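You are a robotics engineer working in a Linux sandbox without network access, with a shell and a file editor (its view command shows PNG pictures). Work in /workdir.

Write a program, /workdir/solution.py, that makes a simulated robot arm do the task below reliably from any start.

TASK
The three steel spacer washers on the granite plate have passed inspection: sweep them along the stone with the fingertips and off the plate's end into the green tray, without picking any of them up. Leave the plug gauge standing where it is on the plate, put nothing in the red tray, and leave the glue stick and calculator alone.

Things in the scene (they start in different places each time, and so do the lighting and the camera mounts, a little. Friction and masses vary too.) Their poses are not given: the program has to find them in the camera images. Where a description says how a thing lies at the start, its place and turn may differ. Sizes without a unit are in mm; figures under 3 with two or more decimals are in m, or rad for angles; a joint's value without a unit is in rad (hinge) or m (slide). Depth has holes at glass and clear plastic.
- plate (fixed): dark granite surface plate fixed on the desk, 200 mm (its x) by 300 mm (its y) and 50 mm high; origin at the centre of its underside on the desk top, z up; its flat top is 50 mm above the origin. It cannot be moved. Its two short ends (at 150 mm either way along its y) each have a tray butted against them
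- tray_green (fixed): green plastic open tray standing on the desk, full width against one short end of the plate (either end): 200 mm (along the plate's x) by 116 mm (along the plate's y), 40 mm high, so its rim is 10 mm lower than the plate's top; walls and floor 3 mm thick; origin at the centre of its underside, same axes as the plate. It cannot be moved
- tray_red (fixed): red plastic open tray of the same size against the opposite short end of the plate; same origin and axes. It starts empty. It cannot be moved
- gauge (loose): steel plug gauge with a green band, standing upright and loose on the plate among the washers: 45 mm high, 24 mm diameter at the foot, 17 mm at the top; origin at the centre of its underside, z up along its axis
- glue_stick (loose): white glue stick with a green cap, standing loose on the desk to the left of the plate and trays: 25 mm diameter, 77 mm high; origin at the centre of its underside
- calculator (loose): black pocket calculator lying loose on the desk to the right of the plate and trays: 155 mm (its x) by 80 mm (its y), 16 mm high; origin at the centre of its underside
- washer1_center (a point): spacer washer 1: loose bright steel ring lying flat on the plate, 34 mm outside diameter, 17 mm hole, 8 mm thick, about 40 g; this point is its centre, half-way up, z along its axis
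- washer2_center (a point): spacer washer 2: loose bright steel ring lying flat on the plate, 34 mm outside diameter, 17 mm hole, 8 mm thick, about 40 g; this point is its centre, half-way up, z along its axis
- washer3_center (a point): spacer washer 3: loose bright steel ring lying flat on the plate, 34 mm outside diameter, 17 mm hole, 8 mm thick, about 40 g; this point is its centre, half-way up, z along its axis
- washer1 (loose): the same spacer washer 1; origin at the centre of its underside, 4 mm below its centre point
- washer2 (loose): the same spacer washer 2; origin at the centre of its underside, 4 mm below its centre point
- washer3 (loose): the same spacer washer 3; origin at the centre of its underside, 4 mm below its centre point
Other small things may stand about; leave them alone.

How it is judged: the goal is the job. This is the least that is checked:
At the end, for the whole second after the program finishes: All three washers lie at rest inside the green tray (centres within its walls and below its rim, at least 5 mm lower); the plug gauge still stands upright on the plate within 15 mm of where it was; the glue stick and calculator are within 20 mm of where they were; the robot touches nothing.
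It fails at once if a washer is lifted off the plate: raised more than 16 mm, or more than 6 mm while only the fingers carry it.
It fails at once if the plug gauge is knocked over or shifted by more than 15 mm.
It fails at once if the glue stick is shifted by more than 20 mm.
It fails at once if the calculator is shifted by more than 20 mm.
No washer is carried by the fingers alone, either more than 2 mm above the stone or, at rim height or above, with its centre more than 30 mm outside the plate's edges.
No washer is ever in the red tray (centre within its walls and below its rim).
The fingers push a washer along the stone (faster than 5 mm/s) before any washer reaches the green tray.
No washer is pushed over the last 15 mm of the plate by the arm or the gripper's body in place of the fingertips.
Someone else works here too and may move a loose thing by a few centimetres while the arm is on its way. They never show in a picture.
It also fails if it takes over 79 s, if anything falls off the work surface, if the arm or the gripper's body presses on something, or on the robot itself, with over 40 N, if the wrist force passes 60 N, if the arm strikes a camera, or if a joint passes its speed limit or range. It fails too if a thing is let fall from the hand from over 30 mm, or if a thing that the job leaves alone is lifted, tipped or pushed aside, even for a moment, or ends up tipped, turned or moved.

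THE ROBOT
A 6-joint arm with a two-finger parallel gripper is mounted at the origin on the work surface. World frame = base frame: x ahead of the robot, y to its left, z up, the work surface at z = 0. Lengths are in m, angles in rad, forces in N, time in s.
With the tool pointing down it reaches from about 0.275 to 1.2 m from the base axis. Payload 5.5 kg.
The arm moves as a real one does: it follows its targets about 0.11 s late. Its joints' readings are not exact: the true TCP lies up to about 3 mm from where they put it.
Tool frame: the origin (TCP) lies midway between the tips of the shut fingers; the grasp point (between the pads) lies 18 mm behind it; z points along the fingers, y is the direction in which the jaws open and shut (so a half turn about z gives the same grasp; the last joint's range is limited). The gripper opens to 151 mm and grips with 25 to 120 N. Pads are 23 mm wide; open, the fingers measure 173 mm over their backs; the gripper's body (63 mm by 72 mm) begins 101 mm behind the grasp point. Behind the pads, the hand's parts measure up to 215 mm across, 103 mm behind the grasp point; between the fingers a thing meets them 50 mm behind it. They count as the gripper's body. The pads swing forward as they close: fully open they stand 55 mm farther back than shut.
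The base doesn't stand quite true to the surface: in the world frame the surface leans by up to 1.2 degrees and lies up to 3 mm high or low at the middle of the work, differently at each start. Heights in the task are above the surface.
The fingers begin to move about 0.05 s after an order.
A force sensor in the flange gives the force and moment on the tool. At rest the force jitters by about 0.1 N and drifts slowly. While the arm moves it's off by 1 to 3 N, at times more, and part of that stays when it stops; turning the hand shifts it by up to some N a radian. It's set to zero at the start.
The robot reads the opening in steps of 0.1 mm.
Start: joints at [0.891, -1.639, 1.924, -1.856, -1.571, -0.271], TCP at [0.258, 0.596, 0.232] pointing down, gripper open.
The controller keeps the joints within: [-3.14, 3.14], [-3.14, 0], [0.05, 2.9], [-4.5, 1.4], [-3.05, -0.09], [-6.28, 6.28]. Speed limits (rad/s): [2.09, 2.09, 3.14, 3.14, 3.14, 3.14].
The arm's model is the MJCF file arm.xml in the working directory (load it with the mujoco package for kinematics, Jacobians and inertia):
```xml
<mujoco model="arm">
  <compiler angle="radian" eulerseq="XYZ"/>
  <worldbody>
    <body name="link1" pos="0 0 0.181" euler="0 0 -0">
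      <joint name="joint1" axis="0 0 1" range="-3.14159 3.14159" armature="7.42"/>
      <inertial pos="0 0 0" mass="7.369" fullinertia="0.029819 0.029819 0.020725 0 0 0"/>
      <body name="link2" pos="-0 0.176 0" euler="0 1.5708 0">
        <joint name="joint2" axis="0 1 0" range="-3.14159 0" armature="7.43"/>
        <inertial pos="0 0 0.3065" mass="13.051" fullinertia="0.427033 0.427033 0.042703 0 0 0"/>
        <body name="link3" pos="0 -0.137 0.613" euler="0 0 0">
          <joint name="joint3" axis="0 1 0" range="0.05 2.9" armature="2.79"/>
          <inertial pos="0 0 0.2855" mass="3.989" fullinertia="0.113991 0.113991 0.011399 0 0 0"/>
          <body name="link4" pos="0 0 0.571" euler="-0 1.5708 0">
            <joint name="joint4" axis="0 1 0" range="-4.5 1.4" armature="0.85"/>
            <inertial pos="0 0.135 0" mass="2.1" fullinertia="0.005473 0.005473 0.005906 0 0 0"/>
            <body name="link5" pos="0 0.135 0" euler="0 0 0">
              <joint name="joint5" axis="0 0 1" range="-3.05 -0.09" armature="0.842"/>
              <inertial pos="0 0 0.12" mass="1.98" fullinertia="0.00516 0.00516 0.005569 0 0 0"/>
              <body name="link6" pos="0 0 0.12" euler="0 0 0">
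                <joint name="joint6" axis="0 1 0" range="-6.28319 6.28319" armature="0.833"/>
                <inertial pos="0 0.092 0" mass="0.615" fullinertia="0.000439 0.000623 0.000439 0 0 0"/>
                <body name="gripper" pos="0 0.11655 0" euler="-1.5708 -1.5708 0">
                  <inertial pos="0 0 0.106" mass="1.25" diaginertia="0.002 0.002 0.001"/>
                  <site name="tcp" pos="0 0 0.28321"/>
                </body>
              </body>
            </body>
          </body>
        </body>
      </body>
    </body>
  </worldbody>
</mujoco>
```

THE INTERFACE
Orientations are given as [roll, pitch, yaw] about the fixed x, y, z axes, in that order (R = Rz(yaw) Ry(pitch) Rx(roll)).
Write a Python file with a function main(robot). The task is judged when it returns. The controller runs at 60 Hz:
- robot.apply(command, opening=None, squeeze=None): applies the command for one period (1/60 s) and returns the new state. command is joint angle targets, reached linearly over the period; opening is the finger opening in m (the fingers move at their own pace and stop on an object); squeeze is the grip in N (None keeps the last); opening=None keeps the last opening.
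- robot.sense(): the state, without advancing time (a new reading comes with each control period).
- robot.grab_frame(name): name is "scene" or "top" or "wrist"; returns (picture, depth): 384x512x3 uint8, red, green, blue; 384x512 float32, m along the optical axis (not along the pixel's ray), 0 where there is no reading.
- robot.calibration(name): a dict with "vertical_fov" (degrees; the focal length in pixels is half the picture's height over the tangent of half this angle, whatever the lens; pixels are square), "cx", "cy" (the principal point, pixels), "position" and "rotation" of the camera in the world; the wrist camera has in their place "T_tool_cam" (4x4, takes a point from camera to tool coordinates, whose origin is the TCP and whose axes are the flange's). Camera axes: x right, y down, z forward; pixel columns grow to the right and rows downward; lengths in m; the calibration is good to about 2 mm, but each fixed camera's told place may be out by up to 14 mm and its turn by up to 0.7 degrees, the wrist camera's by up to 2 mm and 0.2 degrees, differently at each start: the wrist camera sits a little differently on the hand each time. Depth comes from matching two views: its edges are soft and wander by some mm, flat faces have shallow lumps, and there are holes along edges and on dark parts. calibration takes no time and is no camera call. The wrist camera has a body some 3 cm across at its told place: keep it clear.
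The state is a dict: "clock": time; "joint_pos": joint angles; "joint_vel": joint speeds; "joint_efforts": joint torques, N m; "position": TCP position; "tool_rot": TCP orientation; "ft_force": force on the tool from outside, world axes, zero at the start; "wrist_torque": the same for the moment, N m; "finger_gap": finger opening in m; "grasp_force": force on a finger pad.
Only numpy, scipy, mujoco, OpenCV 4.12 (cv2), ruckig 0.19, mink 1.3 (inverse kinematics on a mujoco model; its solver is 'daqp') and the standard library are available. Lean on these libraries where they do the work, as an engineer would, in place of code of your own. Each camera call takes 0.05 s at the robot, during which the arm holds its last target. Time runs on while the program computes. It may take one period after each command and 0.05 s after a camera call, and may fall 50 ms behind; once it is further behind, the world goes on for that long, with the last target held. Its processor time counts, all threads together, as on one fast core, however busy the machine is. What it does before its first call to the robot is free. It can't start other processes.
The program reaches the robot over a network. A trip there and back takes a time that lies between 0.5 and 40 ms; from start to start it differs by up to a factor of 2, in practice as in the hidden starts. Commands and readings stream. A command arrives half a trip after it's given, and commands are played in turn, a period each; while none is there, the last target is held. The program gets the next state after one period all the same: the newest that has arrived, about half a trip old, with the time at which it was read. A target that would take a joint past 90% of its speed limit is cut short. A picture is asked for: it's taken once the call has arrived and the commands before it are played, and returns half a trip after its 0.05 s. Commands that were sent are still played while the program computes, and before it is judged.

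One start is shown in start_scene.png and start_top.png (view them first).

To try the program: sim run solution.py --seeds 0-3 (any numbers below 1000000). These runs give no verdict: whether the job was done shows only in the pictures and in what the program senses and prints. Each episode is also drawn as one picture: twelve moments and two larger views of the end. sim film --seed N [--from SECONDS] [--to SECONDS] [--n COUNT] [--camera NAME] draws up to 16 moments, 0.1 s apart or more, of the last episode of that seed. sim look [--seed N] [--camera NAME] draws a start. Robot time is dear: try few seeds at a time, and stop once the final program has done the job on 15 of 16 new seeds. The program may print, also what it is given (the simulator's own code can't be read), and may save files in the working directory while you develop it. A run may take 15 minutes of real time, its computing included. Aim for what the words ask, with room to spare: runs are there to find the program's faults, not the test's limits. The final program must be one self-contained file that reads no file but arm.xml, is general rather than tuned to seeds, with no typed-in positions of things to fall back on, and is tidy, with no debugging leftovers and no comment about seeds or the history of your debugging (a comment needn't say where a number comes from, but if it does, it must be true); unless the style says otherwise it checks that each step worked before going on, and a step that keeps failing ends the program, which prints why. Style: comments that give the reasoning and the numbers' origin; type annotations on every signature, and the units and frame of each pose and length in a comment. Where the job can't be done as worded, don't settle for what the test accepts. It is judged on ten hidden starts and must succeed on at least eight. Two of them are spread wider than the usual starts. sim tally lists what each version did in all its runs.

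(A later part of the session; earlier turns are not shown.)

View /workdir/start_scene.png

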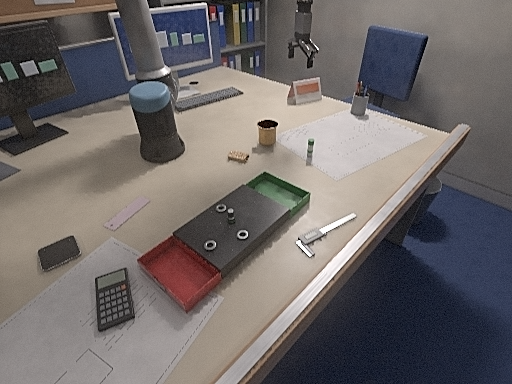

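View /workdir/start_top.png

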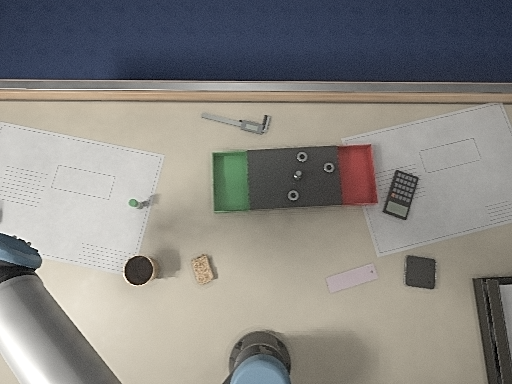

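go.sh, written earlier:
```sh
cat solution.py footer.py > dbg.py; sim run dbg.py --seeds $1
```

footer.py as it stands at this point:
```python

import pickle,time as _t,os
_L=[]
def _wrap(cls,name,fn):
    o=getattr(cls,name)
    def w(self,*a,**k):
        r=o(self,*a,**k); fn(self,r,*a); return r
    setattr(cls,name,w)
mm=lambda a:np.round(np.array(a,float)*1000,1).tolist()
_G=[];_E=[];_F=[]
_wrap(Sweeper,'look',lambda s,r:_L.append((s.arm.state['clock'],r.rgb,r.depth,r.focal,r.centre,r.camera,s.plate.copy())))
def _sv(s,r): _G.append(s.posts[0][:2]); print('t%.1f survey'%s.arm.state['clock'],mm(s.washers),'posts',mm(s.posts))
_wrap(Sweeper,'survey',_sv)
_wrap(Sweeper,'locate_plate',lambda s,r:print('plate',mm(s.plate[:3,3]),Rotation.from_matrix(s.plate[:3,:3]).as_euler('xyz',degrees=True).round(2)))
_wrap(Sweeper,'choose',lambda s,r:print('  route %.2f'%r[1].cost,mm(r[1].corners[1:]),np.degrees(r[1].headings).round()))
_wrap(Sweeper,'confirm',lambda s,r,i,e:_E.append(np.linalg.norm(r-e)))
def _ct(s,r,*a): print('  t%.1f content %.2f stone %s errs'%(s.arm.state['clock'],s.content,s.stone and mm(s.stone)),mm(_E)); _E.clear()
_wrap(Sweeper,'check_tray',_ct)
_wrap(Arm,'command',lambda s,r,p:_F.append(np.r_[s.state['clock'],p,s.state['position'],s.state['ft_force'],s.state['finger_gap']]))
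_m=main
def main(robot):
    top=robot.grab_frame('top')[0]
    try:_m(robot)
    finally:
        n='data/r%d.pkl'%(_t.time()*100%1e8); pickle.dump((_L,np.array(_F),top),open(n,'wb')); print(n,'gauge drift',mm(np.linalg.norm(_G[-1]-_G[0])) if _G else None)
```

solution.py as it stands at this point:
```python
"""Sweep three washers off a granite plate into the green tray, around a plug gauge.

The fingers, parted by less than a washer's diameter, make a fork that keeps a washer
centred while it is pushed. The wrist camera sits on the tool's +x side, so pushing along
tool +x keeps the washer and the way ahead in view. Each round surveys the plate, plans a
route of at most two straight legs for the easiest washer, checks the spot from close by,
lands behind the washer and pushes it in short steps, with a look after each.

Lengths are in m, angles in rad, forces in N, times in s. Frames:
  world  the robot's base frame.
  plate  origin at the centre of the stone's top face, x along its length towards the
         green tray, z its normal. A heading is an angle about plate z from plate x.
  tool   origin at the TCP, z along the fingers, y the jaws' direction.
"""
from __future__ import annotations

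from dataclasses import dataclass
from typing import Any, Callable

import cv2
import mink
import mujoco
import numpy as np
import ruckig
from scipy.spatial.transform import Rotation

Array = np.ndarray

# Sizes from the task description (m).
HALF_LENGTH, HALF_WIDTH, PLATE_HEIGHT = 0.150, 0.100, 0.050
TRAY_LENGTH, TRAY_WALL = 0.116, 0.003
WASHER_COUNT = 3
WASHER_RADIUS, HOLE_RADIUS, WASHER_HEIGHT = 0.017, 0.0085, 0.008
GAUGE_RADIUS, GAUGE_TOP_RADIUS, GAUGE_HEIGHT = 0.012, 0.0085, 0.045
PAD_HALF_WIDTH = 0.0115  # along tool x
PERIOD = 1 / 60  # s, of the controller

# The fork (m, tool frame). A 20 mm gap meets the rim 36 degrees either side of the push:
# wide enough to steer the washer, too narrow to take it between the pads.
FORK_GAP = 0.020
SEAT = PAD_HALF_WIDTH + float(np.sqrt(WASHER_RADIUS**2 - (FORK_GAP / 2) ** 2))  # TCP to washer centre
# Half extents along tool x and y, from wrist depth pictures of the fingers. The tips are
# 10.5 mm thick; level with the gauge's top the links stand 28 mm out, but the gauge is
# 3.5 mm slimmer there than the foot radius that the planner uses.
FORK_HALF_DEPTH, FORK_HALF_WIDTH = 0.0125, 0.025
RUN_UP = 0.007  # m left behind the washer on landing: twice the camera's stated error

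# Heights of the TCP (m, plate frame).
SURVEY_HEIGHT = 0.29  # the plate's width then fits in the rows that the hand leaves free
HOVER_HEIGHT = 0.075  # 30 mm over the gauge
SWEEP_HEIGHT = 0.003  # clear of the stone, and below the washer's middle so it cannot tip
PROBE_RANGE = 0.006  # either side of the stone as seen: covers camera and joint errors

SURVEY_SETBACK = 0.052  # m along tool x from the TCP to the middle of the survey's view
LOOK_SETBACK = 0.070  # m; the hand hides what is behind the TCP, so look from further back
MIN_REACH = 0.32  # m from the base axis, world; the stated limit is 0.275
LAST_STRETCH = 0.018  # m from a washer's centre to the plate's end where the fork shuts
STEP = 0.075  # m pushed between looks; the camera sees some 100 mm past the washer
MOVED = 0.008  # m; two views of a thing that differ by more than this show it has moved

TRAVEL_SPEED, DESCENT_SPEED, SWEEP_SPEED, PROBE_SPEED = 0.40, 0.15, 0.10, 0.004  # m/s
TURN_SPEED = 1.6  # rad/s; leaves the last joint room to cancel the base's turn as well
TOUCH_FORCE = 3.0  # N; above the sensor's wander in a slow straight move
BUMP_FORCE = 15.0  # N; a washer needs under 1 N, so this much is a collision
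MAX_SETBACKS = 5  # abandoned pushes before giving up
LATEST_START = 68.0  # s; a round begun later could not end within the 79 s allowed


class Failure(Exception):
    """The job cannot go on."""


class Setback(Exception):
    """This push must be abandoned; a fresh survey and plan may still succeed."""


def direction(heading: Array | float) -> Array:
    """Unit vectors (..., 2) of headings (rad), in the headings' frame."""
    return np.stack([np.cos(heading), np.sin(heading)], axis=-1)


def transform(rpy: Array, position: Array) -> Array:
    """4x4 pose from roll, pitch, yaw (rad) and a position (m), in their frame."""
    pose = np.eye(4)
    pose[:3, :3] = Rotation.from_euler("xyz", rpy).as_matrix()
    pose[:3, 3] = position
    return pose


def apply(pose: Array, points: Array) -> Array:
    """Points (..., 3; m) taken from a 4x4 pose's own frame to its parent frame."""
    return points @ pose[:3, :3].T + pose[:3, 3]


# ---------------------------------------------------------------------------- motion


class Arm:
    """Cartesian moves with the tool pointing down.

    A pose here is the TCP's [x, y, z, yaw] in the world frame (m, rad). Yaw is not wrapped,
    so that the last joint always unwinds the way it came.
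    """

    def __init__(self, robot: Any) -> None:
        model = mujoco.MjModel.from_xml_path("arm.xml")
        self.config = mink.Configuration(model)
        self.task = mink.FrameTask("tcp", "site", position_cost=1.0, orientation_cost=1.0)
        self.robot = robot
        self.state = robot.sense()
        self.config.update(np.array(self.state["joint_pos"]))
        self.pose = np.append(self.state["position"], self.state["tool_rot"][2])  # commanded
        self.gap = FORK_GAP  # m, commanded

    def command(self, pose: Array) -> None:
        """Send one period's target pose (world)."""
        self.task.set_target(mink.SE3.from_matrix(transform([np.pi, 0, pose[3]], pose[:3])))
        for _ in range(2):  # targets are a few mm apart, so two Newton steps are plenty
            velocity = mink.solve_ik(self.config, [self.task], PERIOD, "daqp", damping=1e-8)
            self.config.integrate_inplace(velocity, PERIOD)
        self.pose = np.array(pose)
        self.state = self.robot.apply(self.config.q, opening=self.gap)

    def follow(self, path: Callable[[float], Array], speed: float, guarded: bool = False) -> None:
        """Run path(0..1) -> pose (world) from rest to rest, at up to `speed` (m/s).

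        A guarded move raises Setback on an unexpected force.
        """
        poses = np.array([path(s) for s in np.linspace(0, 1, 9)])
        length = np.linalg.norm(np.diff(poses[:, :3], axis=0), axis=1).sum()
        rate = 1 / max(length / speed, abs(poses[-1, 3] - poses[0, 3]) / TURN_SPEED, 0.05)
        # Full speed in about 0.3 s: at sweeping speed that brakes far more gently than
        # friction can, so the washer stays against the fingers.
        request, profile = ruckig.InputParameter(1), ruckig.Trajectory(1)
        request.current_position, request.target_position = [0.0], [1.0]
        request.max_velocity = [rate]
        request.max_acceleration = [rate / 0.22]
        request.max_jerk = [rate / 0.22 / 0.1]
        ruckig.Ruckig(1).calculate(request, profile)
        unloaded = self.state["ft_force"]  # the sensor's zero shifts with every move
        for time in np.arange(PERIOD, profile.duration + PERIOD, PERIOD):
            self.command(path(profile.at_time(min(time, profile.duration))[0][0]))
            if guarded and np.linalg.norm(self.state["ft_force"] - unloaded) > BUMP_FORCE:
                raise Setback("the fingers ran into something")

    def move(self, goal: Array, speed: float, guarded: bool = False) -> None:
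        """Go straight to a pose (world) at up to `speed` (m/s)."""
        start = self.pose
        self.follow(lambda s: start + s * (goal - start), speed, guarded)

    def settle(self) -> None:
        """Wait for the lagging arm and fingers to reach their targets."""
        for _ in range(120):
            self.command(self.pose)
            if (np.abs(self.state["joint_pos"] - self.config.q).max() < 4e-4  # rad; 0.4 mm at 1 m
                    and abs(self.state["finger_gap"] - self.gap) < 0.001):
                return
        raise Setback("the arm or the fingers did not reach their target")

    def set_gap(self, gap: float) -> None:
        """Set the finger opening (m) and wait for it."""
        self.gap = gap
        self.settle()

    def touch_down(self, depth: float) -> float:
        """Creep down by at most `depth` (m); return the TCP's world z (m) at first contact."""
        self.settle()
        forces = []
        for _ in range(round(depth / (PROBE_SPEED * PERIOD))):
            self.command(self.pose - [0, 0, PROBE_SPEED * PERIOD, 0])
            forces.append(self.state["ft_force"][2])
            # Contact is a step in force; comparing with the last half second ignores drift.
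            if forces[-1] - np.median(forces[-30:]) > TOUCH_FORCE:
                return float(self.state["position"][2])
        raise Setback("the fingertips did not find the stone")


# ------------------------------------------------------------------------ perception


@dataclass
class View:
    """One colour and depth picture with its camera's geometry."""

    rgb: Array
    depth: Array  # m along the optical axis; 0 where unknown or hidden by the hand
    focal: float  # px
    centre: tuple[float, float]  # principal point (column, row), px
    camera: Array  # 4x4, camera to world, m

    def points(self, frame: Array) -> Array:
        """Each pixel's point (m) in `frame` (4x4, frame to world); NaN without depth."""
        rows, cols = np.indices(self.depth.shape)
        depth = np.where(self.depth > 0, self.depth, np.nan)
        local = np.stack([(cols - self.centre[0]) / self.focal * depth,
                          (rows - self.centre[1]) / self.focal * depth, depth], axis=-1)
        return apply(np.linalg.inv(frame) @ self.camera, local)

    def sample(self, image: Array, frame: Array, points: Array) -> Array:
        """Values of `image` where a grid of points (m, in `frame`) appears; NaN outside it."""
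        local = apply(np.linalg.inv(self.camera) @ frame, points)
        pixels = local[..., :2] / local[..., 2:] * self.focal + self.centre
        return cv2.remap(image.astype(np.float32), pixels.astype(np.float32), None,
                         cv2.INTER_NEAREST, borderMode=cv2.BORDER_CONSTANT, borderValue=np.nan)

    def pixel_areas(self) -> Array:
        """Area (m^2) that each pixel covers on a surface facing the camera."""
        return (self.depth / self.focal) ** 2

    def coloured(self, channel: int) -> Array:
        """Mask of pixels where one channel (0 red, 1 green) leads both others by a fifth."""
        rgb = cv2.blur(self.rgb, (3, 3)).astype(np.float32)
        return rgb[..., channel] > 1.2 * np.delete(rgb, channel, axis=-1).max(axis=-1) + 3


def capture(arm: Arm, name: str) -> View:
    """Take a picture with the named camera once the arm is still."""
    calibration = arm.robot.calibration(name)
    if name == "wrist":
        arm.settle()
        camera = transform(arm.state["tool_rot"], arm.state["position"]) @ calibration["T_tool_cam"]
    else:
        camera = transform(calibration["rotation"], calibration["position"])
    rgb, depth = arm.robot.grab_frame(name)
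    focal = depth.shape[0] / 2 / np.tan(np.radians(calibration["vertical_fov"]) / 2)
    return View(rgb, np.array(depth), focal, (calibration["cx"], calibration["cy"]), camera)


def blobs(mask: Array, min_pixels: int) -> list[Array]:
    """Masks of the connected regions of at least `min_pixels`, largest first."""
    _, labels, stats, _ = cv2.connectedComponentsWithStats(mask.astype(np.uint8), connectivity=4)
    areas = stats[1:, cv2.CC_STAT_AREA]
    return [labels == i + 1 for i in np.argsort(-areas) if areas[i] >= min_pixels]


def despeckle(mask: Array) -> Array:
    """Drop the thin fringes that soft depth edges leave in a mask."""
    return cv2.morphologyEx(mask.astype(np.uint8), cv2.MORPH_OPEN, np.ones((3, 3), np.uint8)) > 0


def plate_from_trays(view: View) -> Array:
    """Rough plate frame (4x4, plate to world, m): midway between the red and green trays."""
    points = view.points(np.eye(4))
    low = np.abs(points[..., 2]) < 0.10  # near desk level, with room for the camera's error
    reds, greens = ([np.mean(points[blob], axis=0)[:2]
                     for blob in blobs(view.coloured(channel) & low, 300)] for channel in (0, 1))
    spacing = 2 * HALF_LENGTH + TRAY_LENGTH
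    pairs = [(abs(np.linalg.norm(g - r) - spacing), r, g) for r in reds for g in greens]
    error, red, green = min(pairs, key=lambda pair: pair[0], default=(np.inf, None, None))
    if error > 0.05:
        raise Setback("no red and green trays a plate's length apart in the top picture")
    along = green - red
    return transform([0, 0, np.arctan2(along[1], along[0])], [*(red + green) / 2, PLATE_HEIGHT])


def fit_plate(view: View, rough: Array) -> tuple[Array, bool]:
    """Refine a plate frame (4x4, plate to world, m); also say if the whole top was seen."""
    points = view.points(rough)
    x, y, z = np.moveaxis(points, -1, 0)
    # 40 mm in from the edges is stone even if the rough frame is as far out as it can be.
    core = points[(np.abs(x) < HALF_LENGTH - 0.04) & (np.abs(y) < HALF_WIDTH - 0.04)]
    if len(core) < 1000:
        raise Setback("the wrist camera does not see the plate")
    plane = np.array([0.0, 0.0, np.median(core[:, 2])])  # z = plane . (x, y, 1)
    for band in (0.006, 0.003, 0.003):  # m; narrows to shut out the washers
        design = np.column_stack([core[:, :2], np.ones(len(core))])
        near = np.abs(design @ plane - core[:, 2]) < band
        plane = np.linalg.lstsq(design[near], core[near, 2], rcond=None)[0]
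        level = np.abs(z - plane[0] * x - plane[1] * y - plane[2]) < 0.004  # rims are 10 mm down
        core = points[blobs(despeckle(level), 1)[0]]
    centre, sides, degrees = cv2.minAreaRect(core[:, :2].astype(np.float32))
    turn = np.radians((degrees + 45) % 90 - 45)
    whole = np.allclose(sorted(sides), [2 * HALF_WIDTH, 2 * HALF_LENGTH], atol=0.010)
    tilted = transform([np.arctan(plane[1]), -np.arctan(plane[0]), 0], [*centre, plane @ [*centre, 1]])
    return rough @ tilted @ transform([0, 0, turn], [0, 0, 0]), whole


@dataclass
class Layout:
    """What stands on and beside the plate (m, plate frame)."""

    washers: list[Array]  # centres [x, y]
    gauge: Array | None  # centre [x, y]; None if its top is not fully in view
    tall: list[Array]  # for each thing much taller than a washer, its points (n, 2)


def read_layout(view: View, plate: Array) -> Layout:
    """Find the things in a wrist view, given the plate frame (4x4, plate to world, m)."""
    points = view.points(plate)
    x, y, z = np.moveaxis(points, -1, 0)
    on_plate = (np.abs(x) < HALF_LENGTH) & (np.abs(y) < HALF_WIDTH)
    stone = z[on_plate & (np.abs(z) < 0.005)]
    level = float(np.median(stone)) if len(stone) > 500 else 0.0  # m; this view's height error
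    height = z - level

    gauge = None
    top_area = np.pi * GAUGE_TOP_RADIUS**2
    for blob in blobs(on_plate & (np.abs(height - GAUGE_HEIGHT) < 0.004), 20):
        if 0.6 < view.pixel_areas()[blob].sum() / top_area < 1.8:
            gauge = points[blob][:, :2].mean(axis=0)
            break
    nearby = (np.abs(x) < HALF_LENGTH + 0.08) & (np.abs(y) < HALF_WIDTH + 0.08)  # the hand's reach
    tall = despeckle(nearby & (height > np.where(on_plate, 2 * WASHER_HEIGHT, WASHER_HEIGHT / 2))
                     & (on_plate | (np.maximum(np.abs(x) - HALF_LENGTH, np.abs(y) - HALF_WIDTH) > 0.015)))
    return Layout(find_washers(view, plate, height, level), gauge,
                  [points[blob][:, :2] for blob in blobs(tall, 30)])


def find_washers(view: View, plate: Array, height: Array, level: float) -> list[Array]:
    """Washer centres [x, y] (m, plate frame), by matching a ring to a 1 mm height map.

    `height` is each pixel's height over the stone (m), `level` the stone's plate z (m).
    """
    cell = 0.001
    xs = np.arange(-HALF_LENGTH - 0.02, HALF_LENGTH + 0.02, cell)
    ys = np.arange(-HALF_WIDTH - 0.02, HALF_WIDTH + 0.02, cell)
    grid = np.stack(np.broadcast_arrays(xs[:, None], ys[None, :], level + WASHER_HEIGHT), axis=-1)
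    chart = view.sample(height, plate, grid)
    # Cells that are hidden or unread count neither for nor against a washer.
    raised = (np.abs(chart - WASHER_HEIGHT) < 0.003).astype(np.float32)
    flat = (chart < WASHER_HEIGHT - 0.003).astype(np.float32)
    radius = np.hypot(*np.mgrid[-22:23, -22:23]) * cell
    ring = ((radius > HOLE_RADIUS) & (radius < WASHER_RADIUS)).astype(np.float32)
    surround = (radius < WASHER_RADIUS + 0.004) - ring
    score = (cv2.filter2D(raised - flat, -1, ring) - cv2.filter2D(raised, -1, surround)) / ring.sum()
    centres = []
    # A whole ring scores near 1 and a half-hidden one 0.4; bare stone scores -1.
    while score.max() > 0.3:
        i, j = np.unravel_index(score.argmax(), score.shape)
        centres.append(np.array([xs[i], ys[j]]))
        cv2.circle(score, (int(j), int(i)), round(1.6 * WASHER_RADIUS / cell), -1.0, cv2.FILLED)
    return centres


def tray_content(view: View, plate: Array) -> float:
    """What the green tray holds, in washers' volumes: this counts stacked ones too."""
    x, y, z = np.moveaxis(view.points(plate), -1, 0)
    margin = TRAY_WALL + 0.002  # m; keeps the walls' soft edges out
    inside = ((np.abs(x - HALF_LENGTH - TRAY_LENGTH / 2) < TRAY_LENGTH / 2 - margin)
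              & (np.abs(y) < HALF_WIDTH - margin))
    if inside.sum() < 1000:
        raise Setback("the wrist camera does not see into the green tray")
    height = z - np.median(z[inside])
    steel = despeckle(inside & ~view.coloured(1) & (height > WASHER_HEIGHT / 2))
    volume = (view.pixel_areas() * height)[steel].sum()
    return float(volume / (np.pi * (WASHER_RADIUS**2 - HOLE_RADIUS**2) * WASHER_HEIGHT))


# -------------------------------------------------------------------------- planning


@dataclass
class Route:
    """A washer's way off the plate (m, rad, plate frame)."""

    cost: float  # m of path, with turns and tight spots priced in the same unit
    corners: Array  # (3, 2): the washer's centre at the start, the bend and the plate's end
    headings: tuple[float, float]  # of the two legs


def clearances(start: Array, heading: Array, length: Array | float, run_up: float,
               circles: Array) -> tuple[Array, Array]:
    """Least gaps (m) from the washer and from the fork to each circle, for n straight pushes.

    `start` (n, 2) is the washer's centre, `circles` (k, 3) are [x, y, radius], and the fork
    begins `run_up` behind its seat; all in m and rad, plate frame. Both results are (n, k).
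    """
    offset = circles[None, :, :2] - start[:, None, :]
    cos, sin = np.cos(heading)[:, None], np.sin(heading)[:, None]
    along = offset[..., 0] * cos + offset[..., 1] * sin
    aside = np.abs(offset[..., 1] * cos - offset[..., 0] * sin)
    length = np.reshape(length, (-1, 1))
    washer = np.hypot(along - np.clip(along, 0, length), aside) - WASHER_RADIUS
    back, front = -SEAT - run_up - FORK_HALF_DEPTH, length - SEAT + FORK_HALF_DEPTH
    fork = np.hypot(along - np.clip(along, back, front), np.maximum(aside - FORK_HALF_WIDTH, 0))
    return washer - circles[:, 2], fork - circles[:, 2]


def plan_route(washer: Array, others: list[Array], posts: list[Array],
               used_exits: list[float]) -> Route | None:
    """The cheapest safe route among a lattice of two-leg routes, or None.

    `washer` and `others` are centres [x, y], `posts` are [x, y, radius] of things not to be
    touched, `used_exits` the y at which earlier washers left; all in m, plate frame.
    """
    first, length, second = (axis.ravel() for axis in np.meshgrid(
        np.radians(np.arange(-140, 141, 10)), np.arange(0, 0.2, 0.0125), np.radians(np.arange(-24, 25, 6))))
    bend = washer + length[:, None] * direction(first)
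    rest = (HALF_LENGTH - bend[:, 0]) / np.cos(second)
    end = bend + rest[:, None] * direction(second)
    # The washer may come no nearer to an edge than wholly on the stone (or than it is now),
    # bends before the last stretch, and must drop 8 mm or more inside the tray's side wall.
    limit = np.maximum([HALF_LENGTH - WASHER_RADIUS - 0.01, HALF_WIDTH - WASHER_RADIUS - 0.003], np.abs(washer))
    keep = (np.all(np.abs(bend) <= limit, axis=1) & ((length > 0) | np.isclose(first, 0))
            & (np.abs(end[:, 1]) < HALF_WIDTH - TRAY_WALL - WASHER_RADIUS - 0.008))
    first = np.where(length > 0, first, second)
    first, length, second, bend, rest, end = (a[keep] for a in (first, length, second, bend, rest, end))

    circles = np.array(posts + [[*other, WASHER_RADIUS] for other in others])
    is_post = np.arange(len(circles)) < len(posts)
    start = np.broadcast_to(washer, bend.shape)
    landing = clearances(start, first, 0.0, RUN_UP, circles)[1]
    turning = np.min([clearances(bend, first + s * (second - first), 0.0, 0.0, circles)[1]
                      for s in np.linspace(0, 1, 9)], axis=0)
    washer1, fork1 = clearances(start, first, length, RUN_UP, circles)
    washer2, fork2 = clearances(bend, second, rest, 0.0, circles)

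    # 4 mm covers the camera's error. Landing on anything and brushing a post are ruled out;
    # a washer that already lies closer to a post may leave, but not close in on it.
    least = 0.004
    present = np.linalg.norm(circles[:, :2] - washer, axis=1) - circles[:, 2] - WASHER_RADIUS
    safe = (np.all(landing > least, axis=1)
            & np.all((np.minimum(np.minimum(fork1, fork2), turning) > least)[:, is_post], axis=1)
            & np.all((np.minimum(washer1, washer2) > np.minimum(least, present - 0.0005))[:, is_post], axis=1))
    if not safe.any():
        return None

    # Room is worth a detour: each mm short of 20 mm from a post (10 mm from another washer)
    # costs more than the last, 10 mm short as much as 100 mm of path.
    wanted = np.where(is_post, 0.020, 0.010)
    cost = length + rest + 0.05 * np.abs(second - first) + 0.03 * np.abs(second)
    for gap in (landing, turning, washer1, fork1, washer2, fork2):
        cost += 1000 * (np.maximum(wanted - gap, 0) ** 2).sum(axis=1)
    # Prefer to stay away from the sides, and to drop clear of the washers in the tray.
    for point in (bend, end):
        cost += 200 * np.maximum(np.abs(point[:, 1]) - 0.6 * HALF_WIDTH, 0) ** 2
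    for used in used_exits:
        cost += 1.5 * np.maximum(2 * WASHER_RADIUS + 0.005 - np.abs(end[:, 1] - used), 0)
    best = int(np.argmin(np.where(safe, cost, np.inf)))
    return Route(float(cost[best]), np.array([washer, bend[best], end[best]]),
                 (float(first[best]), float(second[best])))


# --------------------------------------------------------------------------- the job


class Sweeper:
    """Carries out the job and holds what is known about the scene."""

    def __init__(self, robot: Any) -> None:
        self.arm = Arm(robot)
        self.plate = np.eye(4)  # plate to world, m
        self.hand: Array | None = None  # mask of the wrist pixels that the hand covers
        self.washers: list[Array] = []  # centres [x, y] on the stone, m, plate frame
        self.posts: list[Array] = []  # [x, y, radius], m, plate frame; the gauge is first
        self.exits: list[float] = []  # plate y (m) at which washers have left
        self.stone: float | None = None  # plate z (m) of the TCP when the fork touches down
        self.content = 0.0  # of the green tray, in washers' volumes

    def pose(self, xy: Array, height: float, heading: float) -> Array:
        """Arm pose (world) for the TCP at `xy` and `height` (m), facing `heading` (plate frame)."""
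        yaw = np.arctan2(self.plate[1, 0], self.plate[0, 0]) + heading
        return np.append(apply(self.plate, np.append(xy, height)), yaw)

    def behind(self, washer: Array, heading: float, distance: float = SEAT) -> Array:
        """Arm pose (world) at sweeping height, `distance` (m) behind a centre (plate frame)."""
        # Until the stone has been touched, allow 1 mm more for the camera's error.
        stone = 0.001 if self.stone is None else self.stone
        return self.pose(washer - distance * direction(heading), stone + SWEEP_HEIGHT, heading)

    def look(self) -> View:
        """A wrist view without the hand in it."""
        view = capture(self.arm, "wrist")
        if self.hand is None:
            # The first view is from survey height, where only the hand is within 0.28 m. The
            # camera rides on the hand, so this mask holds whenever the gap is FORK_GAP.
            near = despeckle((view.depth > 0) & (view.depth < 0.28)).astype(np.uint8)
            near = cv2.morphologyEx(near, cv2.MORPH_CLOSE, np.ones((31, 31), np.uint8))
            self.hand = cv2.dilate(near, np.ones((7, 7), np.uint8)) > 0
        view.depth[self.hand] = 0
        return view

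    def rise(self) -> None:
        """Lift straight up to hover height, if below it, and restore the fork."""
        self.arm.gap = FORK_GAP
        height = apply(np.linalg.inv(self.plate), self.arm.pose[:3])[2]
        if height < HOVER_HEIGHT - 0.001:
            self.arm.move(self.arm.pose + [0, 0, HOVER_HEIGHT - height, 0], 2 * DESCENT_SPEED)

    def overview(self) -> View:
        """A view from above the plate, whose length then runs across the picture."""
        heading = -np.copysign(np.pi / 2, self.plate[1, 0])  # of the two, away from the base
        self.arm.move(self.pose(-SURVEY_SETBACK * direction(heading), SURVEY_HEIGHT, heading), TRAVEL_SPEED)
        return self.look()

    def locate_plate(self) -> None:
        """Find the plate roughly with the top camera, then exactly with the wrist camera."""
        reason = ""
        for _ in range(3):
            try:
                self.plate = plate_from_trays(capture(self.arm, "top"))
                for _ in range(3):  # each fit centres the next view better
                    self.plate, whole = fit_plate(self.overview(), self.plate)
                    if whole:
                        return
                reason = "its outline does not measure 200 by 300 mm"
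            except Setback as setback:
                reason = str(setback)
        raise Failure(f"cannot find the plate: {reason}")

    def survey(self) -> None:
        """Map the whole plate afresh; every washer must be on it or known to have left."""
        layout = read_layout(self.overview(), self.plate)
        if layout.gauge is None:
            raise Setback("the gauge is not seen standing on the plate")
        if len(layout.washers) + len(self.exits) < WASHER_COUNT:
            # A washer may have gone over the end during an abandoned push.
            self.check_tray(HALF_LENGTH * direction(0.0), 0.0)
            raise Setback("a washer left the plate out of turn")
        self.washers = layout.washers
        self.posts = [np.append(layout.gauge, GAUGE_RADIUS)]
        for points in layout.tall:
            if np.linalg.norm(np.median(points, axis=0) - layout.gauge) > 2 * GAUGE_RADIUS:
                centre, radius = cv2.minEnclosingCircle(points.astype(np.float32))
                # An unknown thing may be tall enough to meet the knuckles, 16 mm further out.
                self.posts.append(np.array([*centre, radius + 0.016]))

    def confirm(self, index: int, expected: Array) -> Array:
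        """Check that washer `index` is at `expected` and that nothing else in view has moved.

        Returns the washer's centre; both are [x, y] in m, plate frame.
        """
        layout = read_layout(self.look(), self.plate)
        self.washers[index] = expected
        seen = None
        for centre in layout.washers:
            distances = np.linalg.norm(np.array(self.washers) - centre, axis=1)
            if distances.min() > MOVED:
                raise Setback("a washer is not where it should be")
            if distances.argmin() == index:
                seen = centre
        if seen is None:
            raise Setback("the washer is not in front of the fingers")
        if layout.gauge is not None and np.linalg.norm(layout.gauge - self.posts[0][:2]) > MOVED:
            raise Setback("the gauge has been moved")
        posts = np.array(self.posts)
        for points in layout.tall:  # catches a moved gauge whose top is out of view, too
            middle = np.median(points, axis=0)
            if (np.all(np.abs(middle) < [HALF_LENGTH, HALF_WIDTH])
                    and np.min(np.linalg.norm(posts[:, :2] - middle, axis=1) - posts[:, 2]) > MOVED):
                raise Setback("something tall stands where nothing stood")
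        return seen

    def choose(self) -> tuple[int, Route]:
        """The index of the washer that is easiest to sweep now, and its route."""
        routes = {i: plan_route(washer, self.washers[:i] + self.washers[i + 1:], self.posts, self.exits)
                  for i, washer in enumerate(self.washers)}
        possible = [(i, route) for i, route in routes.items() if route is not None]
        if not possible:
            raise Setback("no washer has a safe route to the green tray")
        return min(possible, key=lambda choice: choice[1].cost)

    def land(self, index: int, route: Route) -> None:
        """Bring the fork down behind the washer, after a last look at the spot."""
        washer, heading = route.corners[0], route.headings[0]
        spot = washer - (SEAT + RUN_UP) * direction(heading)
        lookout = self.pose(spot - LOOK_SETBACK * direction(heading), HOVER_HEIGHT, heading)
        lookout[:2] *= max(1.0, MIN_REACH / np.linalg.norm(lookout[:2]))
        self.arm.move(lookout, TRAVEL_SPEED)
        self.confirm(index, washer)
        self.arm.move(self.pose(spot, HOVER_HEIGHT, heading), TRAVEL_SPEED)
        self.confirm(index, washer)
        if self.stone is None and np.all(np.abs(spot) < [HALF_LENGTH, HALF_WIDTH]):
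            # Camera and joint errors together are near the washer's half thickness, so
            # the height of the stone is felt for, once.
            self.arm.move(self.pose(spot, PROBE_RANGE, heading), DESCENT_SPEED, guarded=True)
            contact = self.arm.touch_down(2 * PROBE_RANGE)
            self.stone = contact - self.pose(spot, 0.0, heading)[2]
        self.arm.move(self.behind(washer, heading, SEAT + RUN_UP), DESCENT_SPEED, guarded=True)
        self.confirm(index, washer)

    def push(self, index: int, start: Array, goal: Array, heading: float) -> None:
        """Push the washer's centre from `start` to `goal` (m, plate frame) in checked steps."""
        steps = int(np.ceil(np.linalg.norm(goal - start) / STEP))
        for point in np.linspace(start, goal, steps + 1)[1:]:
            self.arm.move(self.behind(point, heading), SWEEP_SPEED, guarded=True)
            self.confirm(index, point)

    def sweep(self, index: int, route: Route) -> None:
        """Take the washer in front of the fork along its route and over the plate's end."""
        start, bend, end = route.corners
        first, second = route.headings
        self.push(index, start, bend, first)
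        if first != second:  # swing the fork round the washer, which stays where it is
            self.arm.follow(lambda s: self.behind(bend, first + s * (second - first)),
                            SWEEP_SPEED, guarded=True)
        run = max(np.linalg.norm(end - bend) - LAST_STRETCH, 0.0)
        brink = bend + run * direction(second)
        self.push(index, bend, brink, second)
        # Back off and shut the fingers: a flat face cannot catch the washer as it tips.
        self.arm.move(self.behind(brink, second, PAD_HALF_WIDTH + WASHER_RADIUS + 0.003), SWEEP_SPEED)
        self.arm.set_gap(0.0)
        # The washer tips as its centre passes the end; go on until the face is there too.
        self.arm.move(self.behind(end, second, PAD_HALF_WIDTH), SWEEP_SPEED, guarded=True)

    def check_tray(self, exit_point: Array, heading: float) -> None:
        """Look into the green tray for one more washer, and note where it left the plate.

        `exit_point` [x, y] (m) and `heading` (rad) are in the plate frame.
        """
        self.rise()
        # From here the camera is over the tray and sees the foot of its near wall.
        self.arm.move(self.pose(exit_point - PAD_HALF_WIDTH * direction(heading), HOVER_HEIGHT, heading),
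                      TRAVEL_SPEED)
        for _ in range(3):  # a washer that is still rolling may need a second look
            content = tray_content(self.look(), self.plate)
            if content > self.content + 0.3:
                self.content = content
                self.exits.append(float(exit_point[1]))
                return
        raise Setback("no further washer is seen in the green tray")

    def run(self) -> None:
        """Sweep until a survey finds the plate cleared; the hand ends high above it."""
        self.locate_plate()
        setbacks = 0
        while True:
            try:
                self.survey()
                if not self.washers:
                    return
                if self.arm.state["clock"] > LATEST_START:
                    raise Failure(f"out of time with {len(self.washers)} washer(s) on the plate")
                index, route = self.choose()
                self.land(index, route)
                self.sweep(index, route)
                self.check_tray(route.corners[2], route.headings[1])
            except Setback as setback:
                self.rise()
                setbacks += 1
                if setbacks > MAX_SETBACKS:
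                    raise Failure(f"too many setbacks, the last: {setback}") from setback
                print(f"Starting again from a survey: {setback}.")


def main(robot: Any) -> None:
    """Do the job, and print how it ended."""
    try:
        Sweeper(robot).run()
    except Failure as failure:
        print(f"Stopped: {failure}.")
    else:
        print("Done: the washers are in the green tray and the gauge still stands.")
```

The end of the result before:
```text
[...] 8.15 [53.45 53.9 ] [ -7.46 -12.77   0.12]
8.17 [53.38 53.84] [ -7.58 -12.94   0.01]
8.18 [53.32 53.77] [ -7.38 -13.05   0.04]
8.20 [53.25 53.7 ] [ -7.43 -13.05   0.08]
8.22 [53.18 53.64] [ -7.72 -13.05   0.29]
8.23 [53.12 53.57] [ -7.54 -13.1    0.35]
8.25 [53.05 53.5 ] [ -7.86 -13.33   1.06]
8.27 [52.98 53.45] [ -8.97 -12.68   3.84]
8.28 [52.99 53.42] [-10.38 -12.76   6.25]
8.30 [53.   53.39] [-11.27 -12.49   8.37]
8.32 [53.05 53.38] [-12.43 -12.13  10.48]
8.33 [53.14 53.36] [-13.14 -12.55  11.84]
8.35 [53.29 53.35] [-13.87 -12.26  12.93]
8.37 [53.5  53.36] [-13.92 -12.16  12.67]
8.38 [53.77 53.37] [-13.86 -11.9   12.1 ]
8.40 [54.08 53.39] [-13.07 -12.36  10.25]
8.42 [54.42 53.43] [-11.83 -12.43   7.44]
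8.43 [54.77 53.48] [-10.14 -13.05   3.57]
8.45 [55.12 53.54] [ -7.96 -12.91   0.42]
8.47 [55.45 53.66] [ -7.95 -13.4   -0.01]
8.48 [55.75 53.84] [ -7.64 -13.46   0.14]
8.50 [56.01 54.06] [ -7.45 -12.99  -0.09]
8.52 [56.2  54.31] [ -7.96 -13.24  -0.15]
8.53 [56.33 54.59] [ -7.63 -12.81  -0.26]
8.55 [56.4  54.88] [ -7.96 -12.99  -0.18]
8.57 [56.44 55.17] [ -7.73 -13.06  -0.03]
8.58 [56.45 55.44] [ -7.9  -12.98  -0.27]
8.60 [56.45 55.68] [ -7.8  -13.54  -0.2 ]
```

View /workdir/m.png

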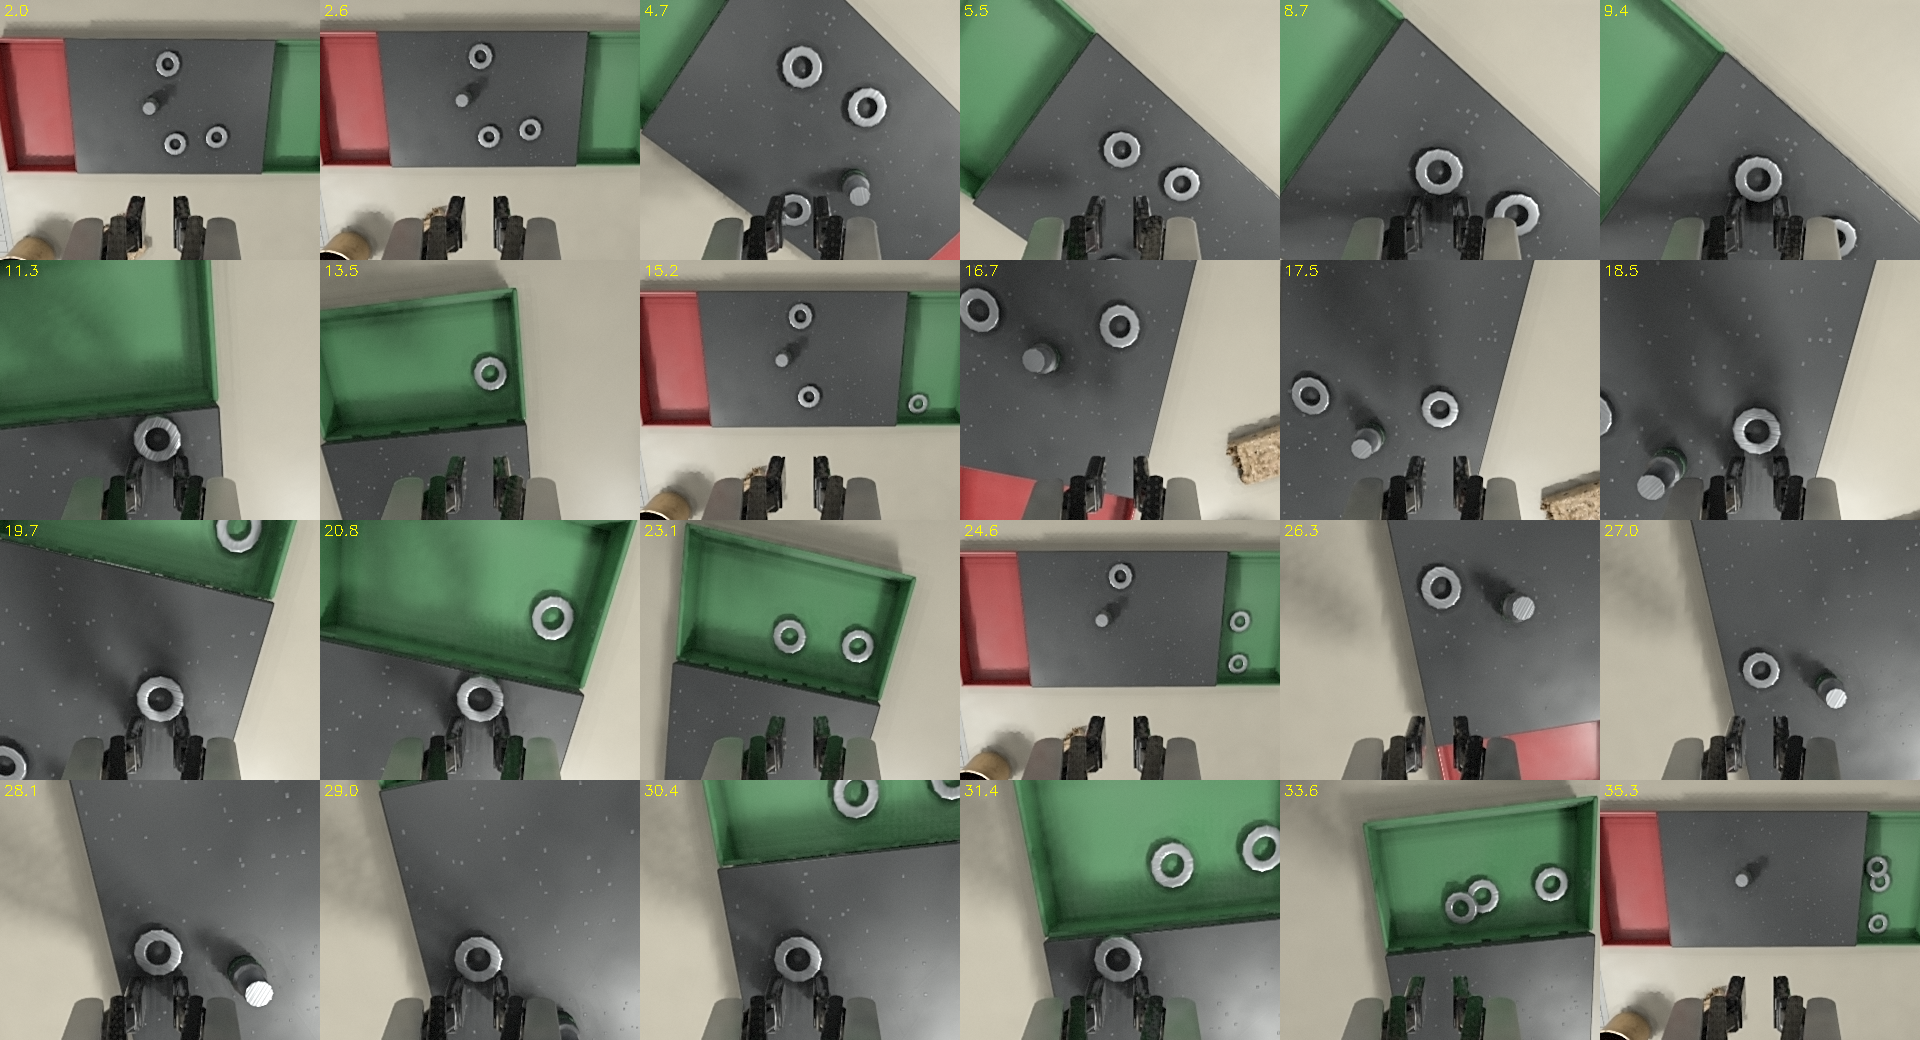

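```bash
cd /workdir; cat > ed.py <<'E'
s=open('solution.py').read()
def R(a,b):
    global s
    assert s.count(a)==1,a
    s=s.replace(a,b)
R("""SWEEP_HEIGHT = 0.003  # clear of the stone, and below the washer's middle so it cannot tip
""","""SWEEP_HEIGHT = 0.004  # half-way up a washer: equal room against rubbing and riding over
""")
R("""HOVER_HEIGHT =""","""LOOK_HEIGHT = 0.11  # the look-out spot can be beside the plate, so well over the desk's clutter
HOVER_HEIGHT =""")
R("""MOVED = 0.008  # m; two views of a thing that differ by more than this show it has moved
""","""# Two views of a thing that differ by more than this (m) show that it has moved. Camera
# errors cancel between like views, but add up between the survey and a view from close by.
MOVED, MOVED_SINCE_SURVEY = 0.008, 0.014
""")
R("0.40, 0.15, 0.10, 0.004  # m/s","0.40, 0.12, 0.08, 0.002  # m/s")
R("TOUCH_FORCE = 3.0  # N; above the sensor's wander in a slow straight move","TOUCH_FORCE = 2.0  # N; the vertical reading wanders by about 0.3 N in a slow descent")
R("LATEST_START = 68.0  # s; a round begun later could not end within the 79 s allowed","LATEST_START = 65.0  # s; a round takes some 12 s, and 79 s are allowed")
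R("""                return float(self.state["position"][2])
""","""                contact = float(self.state["position"][2])
                # The target has run ahead of the lagging arm: take that back at once.
                self.command(np.array([*self.pose[:2], contact + 0.0005, self.pose[3]]))
                return contact
""")
R("""               used_exits: list[float]) -> Route | None:""","""               used_exits: list[float], headings: Array) -> Route | None:""")
R("""washers left; all in m, plate frame.
""","""washers left, `headings` the choices for
    the first leg; all in m and rad, plate frame.
""")
R("""        np.radians(np.arange(-140, 141, 10)), np.arange(0, 0.2, 0.0125), np.radians(np.arange(-24, 25, 6))))
""","""        headings, np.arange(0, 0.2, 0.0125), np.radians(np.arange(-25, 26, 5))))
""")
R("((length > 0) | np.isclose(first, 0))","((length > 0) | np.isclose(first, second))")
R("""    first = np.where(length > 0, first, second)
""","""    second = np.where(np.isclose(first, second), first, second)  # straight on is exactly so
""")
R("""    circles = np.array(posts +""","""    if not keep.any():
        return None

    circles = np.array(posts +""")
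R("""end))

    if not keep""","""end))
    if not keep""")
R("""        # Until the stone has been touched, allow 1 mm more for the camera's error.
        stone = 0.001 if self.stone is None else self.stone
        return self.pose(washer - distance * direction(heading), stone + SWEEP_HEIGHT, heading)
""","""        return self.pose(washer - distance * direction(heading), (self.stone or 0.0) + SWEEP_HEIGHT, heading)
""")
a=s.index("    def confirm(");b=s.index("        if self.stone is None and")
s=s[:a]+'''    def confirm(self, index: int, expected: Array, tolerance: float = MOVED) -> None:
        """Check that washer `index` is at `expected` [x, y] and nothing else in view has moved.

        Differences within `tolerance` are taken into the map. Both are in m, plate frame.
        """
        layout = read_layout(self.look(), self.plate)
        self.washers[index] = expected
        seen = set()
        for centre in layout.washers:
            distances = np.linalg.norm(np.array(self.washers) - centre, axis=1)
            if distances.min() > tolerance:
                raise Setback("a washer is not where it should be")
            nearest = int(distances.argmin())
            self.washers[nearest] = centre
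            seen.add(nearest)
        if index not in seen:
            raise Setback("the washer is not in front of the fingers")
        if layout.gauge is not None:
            if np.linalg.norm(layout.gauge - self.posts[0][:2]) > tolerance:
                raise Setback("the gauge has been moved")
            self.posts[0][:2] = layout.gauge
        posts = np.array(self.posts)
        for points in layout.tall:  # catches a moved gauge whose top is out of view, too
            middle = np.median(points, axis=0)
            if (np.all(np.abs(middle) < [HALF_LENGTH, HALF_WIDTH])
                    and np.min(np.linalg.norm(posts[:, :2] - middle, axis=1) - posts[:, 2]) > tolerance):
                raise Setback("something tall stands where nothing stood")

    def choose(self, indices: list[int], headings: Array) -> tuple[int, Route]:
        """The easiest of these washers and its route, starting on one of `headings` (rad, plate frame)."""
        routes = [(i, plan_route(self.washers[i], self.washers[:i] + self.washers[i + 1:],
                                 self.posts, self.exits, headings)) for i in indices]
        possible = [(i, route) for i, route in routes if route is not None]
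        if not possible:
            raise Setback("no safe route to the green tray")
        return min(possible, key=lambda choice: choice[1].cost)

    def approach(self) -> tuple[int, Route]:
        """Pick a washer, look at it and the landing spot from close by, and settle its route."""
        index, route = self.choose(list(range(len(self.washers))), np.radians(np.arange(-140, 141, 10)))
        washer, heading = route.corners[0], route.headings[0]
        lookout = self.pose(washer - (SEAT + RUN_UP + LOOK_SETBACK) * direction(heading), LOOK_HEIGHT, heading)
        lookout[:2] *= max(1.0, MIN_REACH / np.linalg.norm(lookout[:2]))
        self.arm.move(lookout, TRAVEL_SPEED)
        self.confirm(index, washer, MOVED_SINCE_SURVEY)
        # Keep near this heading, so that the view just taken still covers the landing spot.
        return self.choose([index], heading + np.radians(np.arange(-15, 16, 5)))

    def land(self, index: int, route: Route) -> None:
        """Bring the fork down behind the washer, after a last look from just above."""
        washer, heading = route.corners[0], route.headings[0]
        spot = washer - (SEAT + RUN_UP) * direction(heading)
        self.arm.move(self.pose(spot, HOVER_HEIGHT, heading), TRAVEL_SPEED)
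        self.confirm(index, washer)
'''+s[b:]
R("""                index, route = self.choose()
""","""                index, route = self.approach()
""")
R("""            if content > self.content + 0.3:
""","""            # A flat washer reads 0.8 to 0.9. One on edge reads more, and may be knocked flat
            # by the next, so either a rise or a large enough total will do.
            if content > min(self.content + 0.3, 0.8 * len(self.exits) + 0.6):
""")
R("""                if not self.washers:
                    return
""","""                if not self.washers:
                    self.arm.wait(1.5)  # s; lets the last washer stop rolling or spinning
                    return
""")
R("""    def set_gap(""","""    def wait(self, duration: float) -> None:
        \"\"\"Hold still for `duration` (s).\"\"\"
        for _ in range(round(duration / PERIOD)):
            self.command(self.pose)

    def set_gap(""")
R("""        for _ in range(3):  # a washer that is still rolling may need a second look
""","""        for _ in range(3):
""")
R("""                self.exits.append(float(exit_point[1]))
                return
""","""                self.exits.append(float(exit_point[1]))
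                return
            self.arm.wait(0.5)  # s; it may still be rolling along a wall
""")
open('solution.py','w').write(s)
f=open('footer.py').read()
f=f.replace("lambda s,r,i,e:_E.append(np.linalg.norm(r-e))","lambda s,r,i,e,*a:_E.append(np.linalg.norm(s.washers[i]-e))").replace("'choose',lambda s,r:","'approach',lambda s,r:").replace("_G.append(s.posts[0][:2])","_G.append(s.posts[0][:2].copy())")
open('footer.py','w').write(f)
E
python3 ed.py; cat > pt.py <<'E'
from solution import *
import time
rng=np.random.default_rng(0)
for dg,dw,X,Y in((.055,.05,.10,.068),(.036,.038,.125,.08)):
  fails=0;cl=[];cw=[];T=[]
  for n in range(200):
    g=rng.uniform([-.05,-.035],[.05,.035]);W=[]
    while len(W)<3:
        w=rng.uniform([-X,-Y],[X,Y])
        if np.linalg.norm(w-g)>dg and all(np.linalg.norm(w-o)>dw for o in W):W.append(w)
    ex=[];c=1;c2=1
    while W:
        t=time.time()
        rs=[(i,plan_route(W[i],W[:i]+W[i+1:],[np.r_[g,.012]],ex,np.radians(np.arange(-140,141,10)))) for i in range(len(W))]
        T.append(time.time()-t)
        rs=[r for r in rs if r[1]]
        if not rs: fails+=1;print('fail',g.round(3),np.round(W,3).tolist());break
        i,r=min(rs,key=lambda r:r[1].cost);W.pop(i);ex.append(r.corners[2,1])
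        for k in(0,1):
            a=clearances(r.corners[k:k+1],np.array([r.headings[k]]),np.linalg.norm(r.corners[k+1]-r.corners[k]),RUN_UP*(k==0),np.array([[*g,.012]]+[[*w,.017] for w in W]))
            a=np.minimum(*a)[0];c=min(c,a[0]);c2=min([c2,*a[1:]])
    cl.append(c);cw.append(c2)
  print(fails,np.percentile(cl,[0,2,10,50]).round(4),np.percentile(cw,[0,2,10,50]).round(4),max(T))
E
python3 pt.py; sh go.sh 1-4
```

```text
0 [0.01   0.0112 0.0157 0.0185] [0.0031 0.0052 0.0074 0.0147] 0.039200544357299805
fail [-0.029  0.016] [[0.011, 0.025]]
fail [ 0.027 -0.002] [[0.032, -0.037]]
fail [ 0.034 -0.008] [[0.003, 0.01]]
fail [0.009 0.03 ] [[-0.021, 0.051]]
fail [0.006 0.033] [[0.032, 0.007]]
fail [-0.001 -0.022] [[0.03, -0.044]]
fail [ 0.02  -0.033] [[0.058, -0.022]]
fail [0.024 0.022] [[-0.008, 0.005]]
fail [-0.008 -0.006] [[0.024, -0.025]]
fail [0.007 0.029] [[0.044, 0.02]]
fail [-0.048 -0.008] [[-0.057, -0.043]]
fail [ 0.037 -0.031] [[0.019, -0.066]]
fail [-0.004  0.026] [[-0.038, 0.044]]
fail [ 0.039 -0.01 ] [[0.007, -0.027]]
fail [ 0.022 -0.019] [[-0.014, -0.016]]
fail [0.043 0.028] [[0.078, 0.018]]
fail [-0.033  0.003] [[-0.055, -0.026]]
fail [0.036 0.006] [[0.024, -0.033]]
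fail [-0.02   0.004] [[0.018, -0.001]]
fail [0.037 0.013] [[0.014, 0.043]]
fail [ 0.029 -0.013] [[0.012, -0.046]]
fail [-0.045 -0.021] [[-0.079, -0.002]]
fail [ 0.042 -0.017] [[0.083, -0.017], [0.042, 0.02]]
fail [0.042 0.011] [[0.077, 0.026]]
24 [0.004  0.0042 0.0078 0.0177] [-0.017  -0.0045 -0.0002  0.0111] 0.04024910926818848
seed 1: ran (45.8 s)
  peaks (forces smoothed over 0.04 s; joint_speed as a share of its limit): {'wrist_N': 3.39, 'joint_speed': 0.62}
  printed:
    plate [617.2, -23.7, 52.4] [ -1.04  -0.11 -80.63]
    t2.8 survey [[-86.0, -61.0], [-79.0, 11.0], [67.0, 61.0]] posts [[-1.0, 1.1, 12.0]]
      route 0.09 [[114.8, 59.6], [150.0, 56.6]] [-5. -5.]
      t15.5 content 0.89 stone -2.6 errs [3.6, 1.0, 1.0, 0.4, 0.1]
    t17.1 survey [[-86.0, -61.0], [-78.0, 11.0]] posts [[-0.7, 1.3, 12.0]]
      route 0.24 [[-37.0, -61.0], [150.0, -61.0]] [0. 0.]
      t27.9 content 1.74 stone -2.6 errs [1.0, 1.0, 1.0, 2.2, 2.1, 2.0, 2.0]
    t29.5 survey [[-78.0, 11.0]] posts [[-1.2, 1.3, 12.0]]
      route 0.33 [[-22.5, 59.2], [150.0, 28.8]] [ 40. -10.]
      t41.2 content 3.06 stone -2.6 errs [2.0, 0.0, 0.0, 0.7, 0.5, 0.9, 1.0, 0.7]
    t42.9 survey [] posts [[-1.3, 1.0, 12.0]]
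    Done: the washers are in the green tray and the gauge still stands.
    data/r21750424.pkl gauge drift 0.3
seed 2: ran (40.53 s)
  peaks (forces smoothed over 0.04 s; joint_speed as a share of its limit): {'wrist_N': 4.8, 'joint_speed': 0.63}
  printed:
    plate [532.6, 61.9, 52.7] [   0.15    0.49 -100.16]
    t2.6 survey [[83.0, 28.0], [107.0, -39.0], [-100.0, -53.0]] posts [[-17.9, -0.3, 12.0]]
      route 0.05 [[104.0, -39.0], [150.0, -39.0]] [0. 0.]
      t14.2 content 0.86 stone -2.2 errs [3.0, 1.4, 1.4, 1.4]
    t15.8 survey [[83.0, 28.0], [-101.0, -53.0]] posts [[-17.7, -0.5, 12.0]]
      route 0.07 [[79.0, 28.0], [150.0, 28.0]] [0. 0.]
      t23.0 content 1.75 stone -2.2 errs [4.0, 1.0, 1.0, 1.4]
    t24.6 survey [[-101.0, -53.0]] posts [[-18.1, -0.3, 12.0]]
      route 0.29 [[-42.7, -61.4], [150.0, -61.4]] [-5.  0.]
      t36.1 content 2.69 stone -2.2 errs [5.0, 1.0, 1.0, 1.6, 2.6, 2.7, 1.6]
    t37.6 survey [] posts [[-17.9, -0.4, 12.0]]
    Done: the washers are in the green tray and the gauge still stands.
    data/r21747619.pkl gauge drift 0.1
seed 3: ran (42.22 s)
  peaks (forces smoothed over 0.04 s; joint_speed as a share of its limit): {'wrist_N': 3.3, 'joint_speed': 0.65}
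  printed:
    plate [528.8, -126.0, 49.2] [  1.05   0.11 -89.04]
    t3.0 survey [[56.0, 66.0], [96.0, -49.0], [-101.0, -55.0]] posts [[-21.1, 0.2, 12.0]]
      route 0.05 [[96.0, -49.0], [150.0, -49.0]] [0. 0.]
      t14.6 content 0.89 stone -2.1 errs [0.0, 1.0, 1.0, 1.4]
    t16.2 survey [[56.0, 65.0], [-102.0, -54.0]] posts [[-20.8, 0.1, 12.0]]
      route 0.10 [[116.3, 60.6], [150.0, 57.6]] [-5. -5.]
      t24.3 content 1.68 stone -2.1 errs [2.2, 1.4, 1.0, 1.7, 1.5]
    t26.0 survey [[-102.0, -54.0]] posts [[-21.2, 0.1, 12.0]]
      route 0.28 [[-15.5, -57.0], [150.0, -12.7]] [ 0. 15.]
      t37.9 content 2.62 stone -2.1 errs [3.2, 1.4, 1.4, 1.3, 1.5, 0.3, 0.9, 0.8]
    t39.3 survey [] posts [[-20.7, 0.4, 12.0]]
    Done: the washers are in the green tray and the gauge still stands.
    data/r21747986.pkl gauge drift 0.4
seed 4: ran (40.43 s)
  peaks (forces smoothed over 0.04 s; joint_speed as a share of its limit): {'wrist_N': 3.09, 'joint_speed': 0.6}
  printed:
    plate [587.7, 75.6, 53.3] [  -0.56   -0.5  -100.11]
    t2.5 survey [[5.0, 61.0], [-88.0, -48.0], [97.0, 15.0]] posts [[-28.6, 0.7, 12.0]]
      route 0.05 [[96.0, 14.0], [150.0, 14.0]] [0. 0.]
      t13.2 content 0.90 stone -0.5 errs [1.4, 1.0, 1.0, 1.0]
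    t14.8 survey [[5.0, 61.0], [-89.0, -48.0]] posts [[-28.6, 0.2, 12.0]]
      route 0.15 [[3.0, 59.0], [150.0, 59.0]] [0. 0.]
      t23.2 content 1.72 stone -0.5 errs [2.8, 1.0, 1.4, 0.5, 1.0]
    t24.8 survey [[-88.0, -48.0]] posts [[-28.5, 0.5, 12.0]]
      route 0.25 [[-28.7, -56.4], [150.0, -56.4]] [-5.  0.]
      t36.0 content 2.63 stone -0.5 errs [4.2, 1.0, 1.0, 1.8, 1.2, 1.6, 1.1]
    t37.6 survey [] posts [[-28.9, 0.8, 12.0]]
    Done: the washers are in the green tray and the gauge still stands.
    data/r21747933.pkl gauge drift 0.3
seed 1 drawn, picture: /workdir/pics/film_6_1.png
seed 2 drawn, picture: /workdir/pics/film_6_2.png
seed 3 drawn, picture: /workdir/pics/film_6_3.png
seed 4 drawn, picture: /workdir/pics/film_6_4.png
4 run
```

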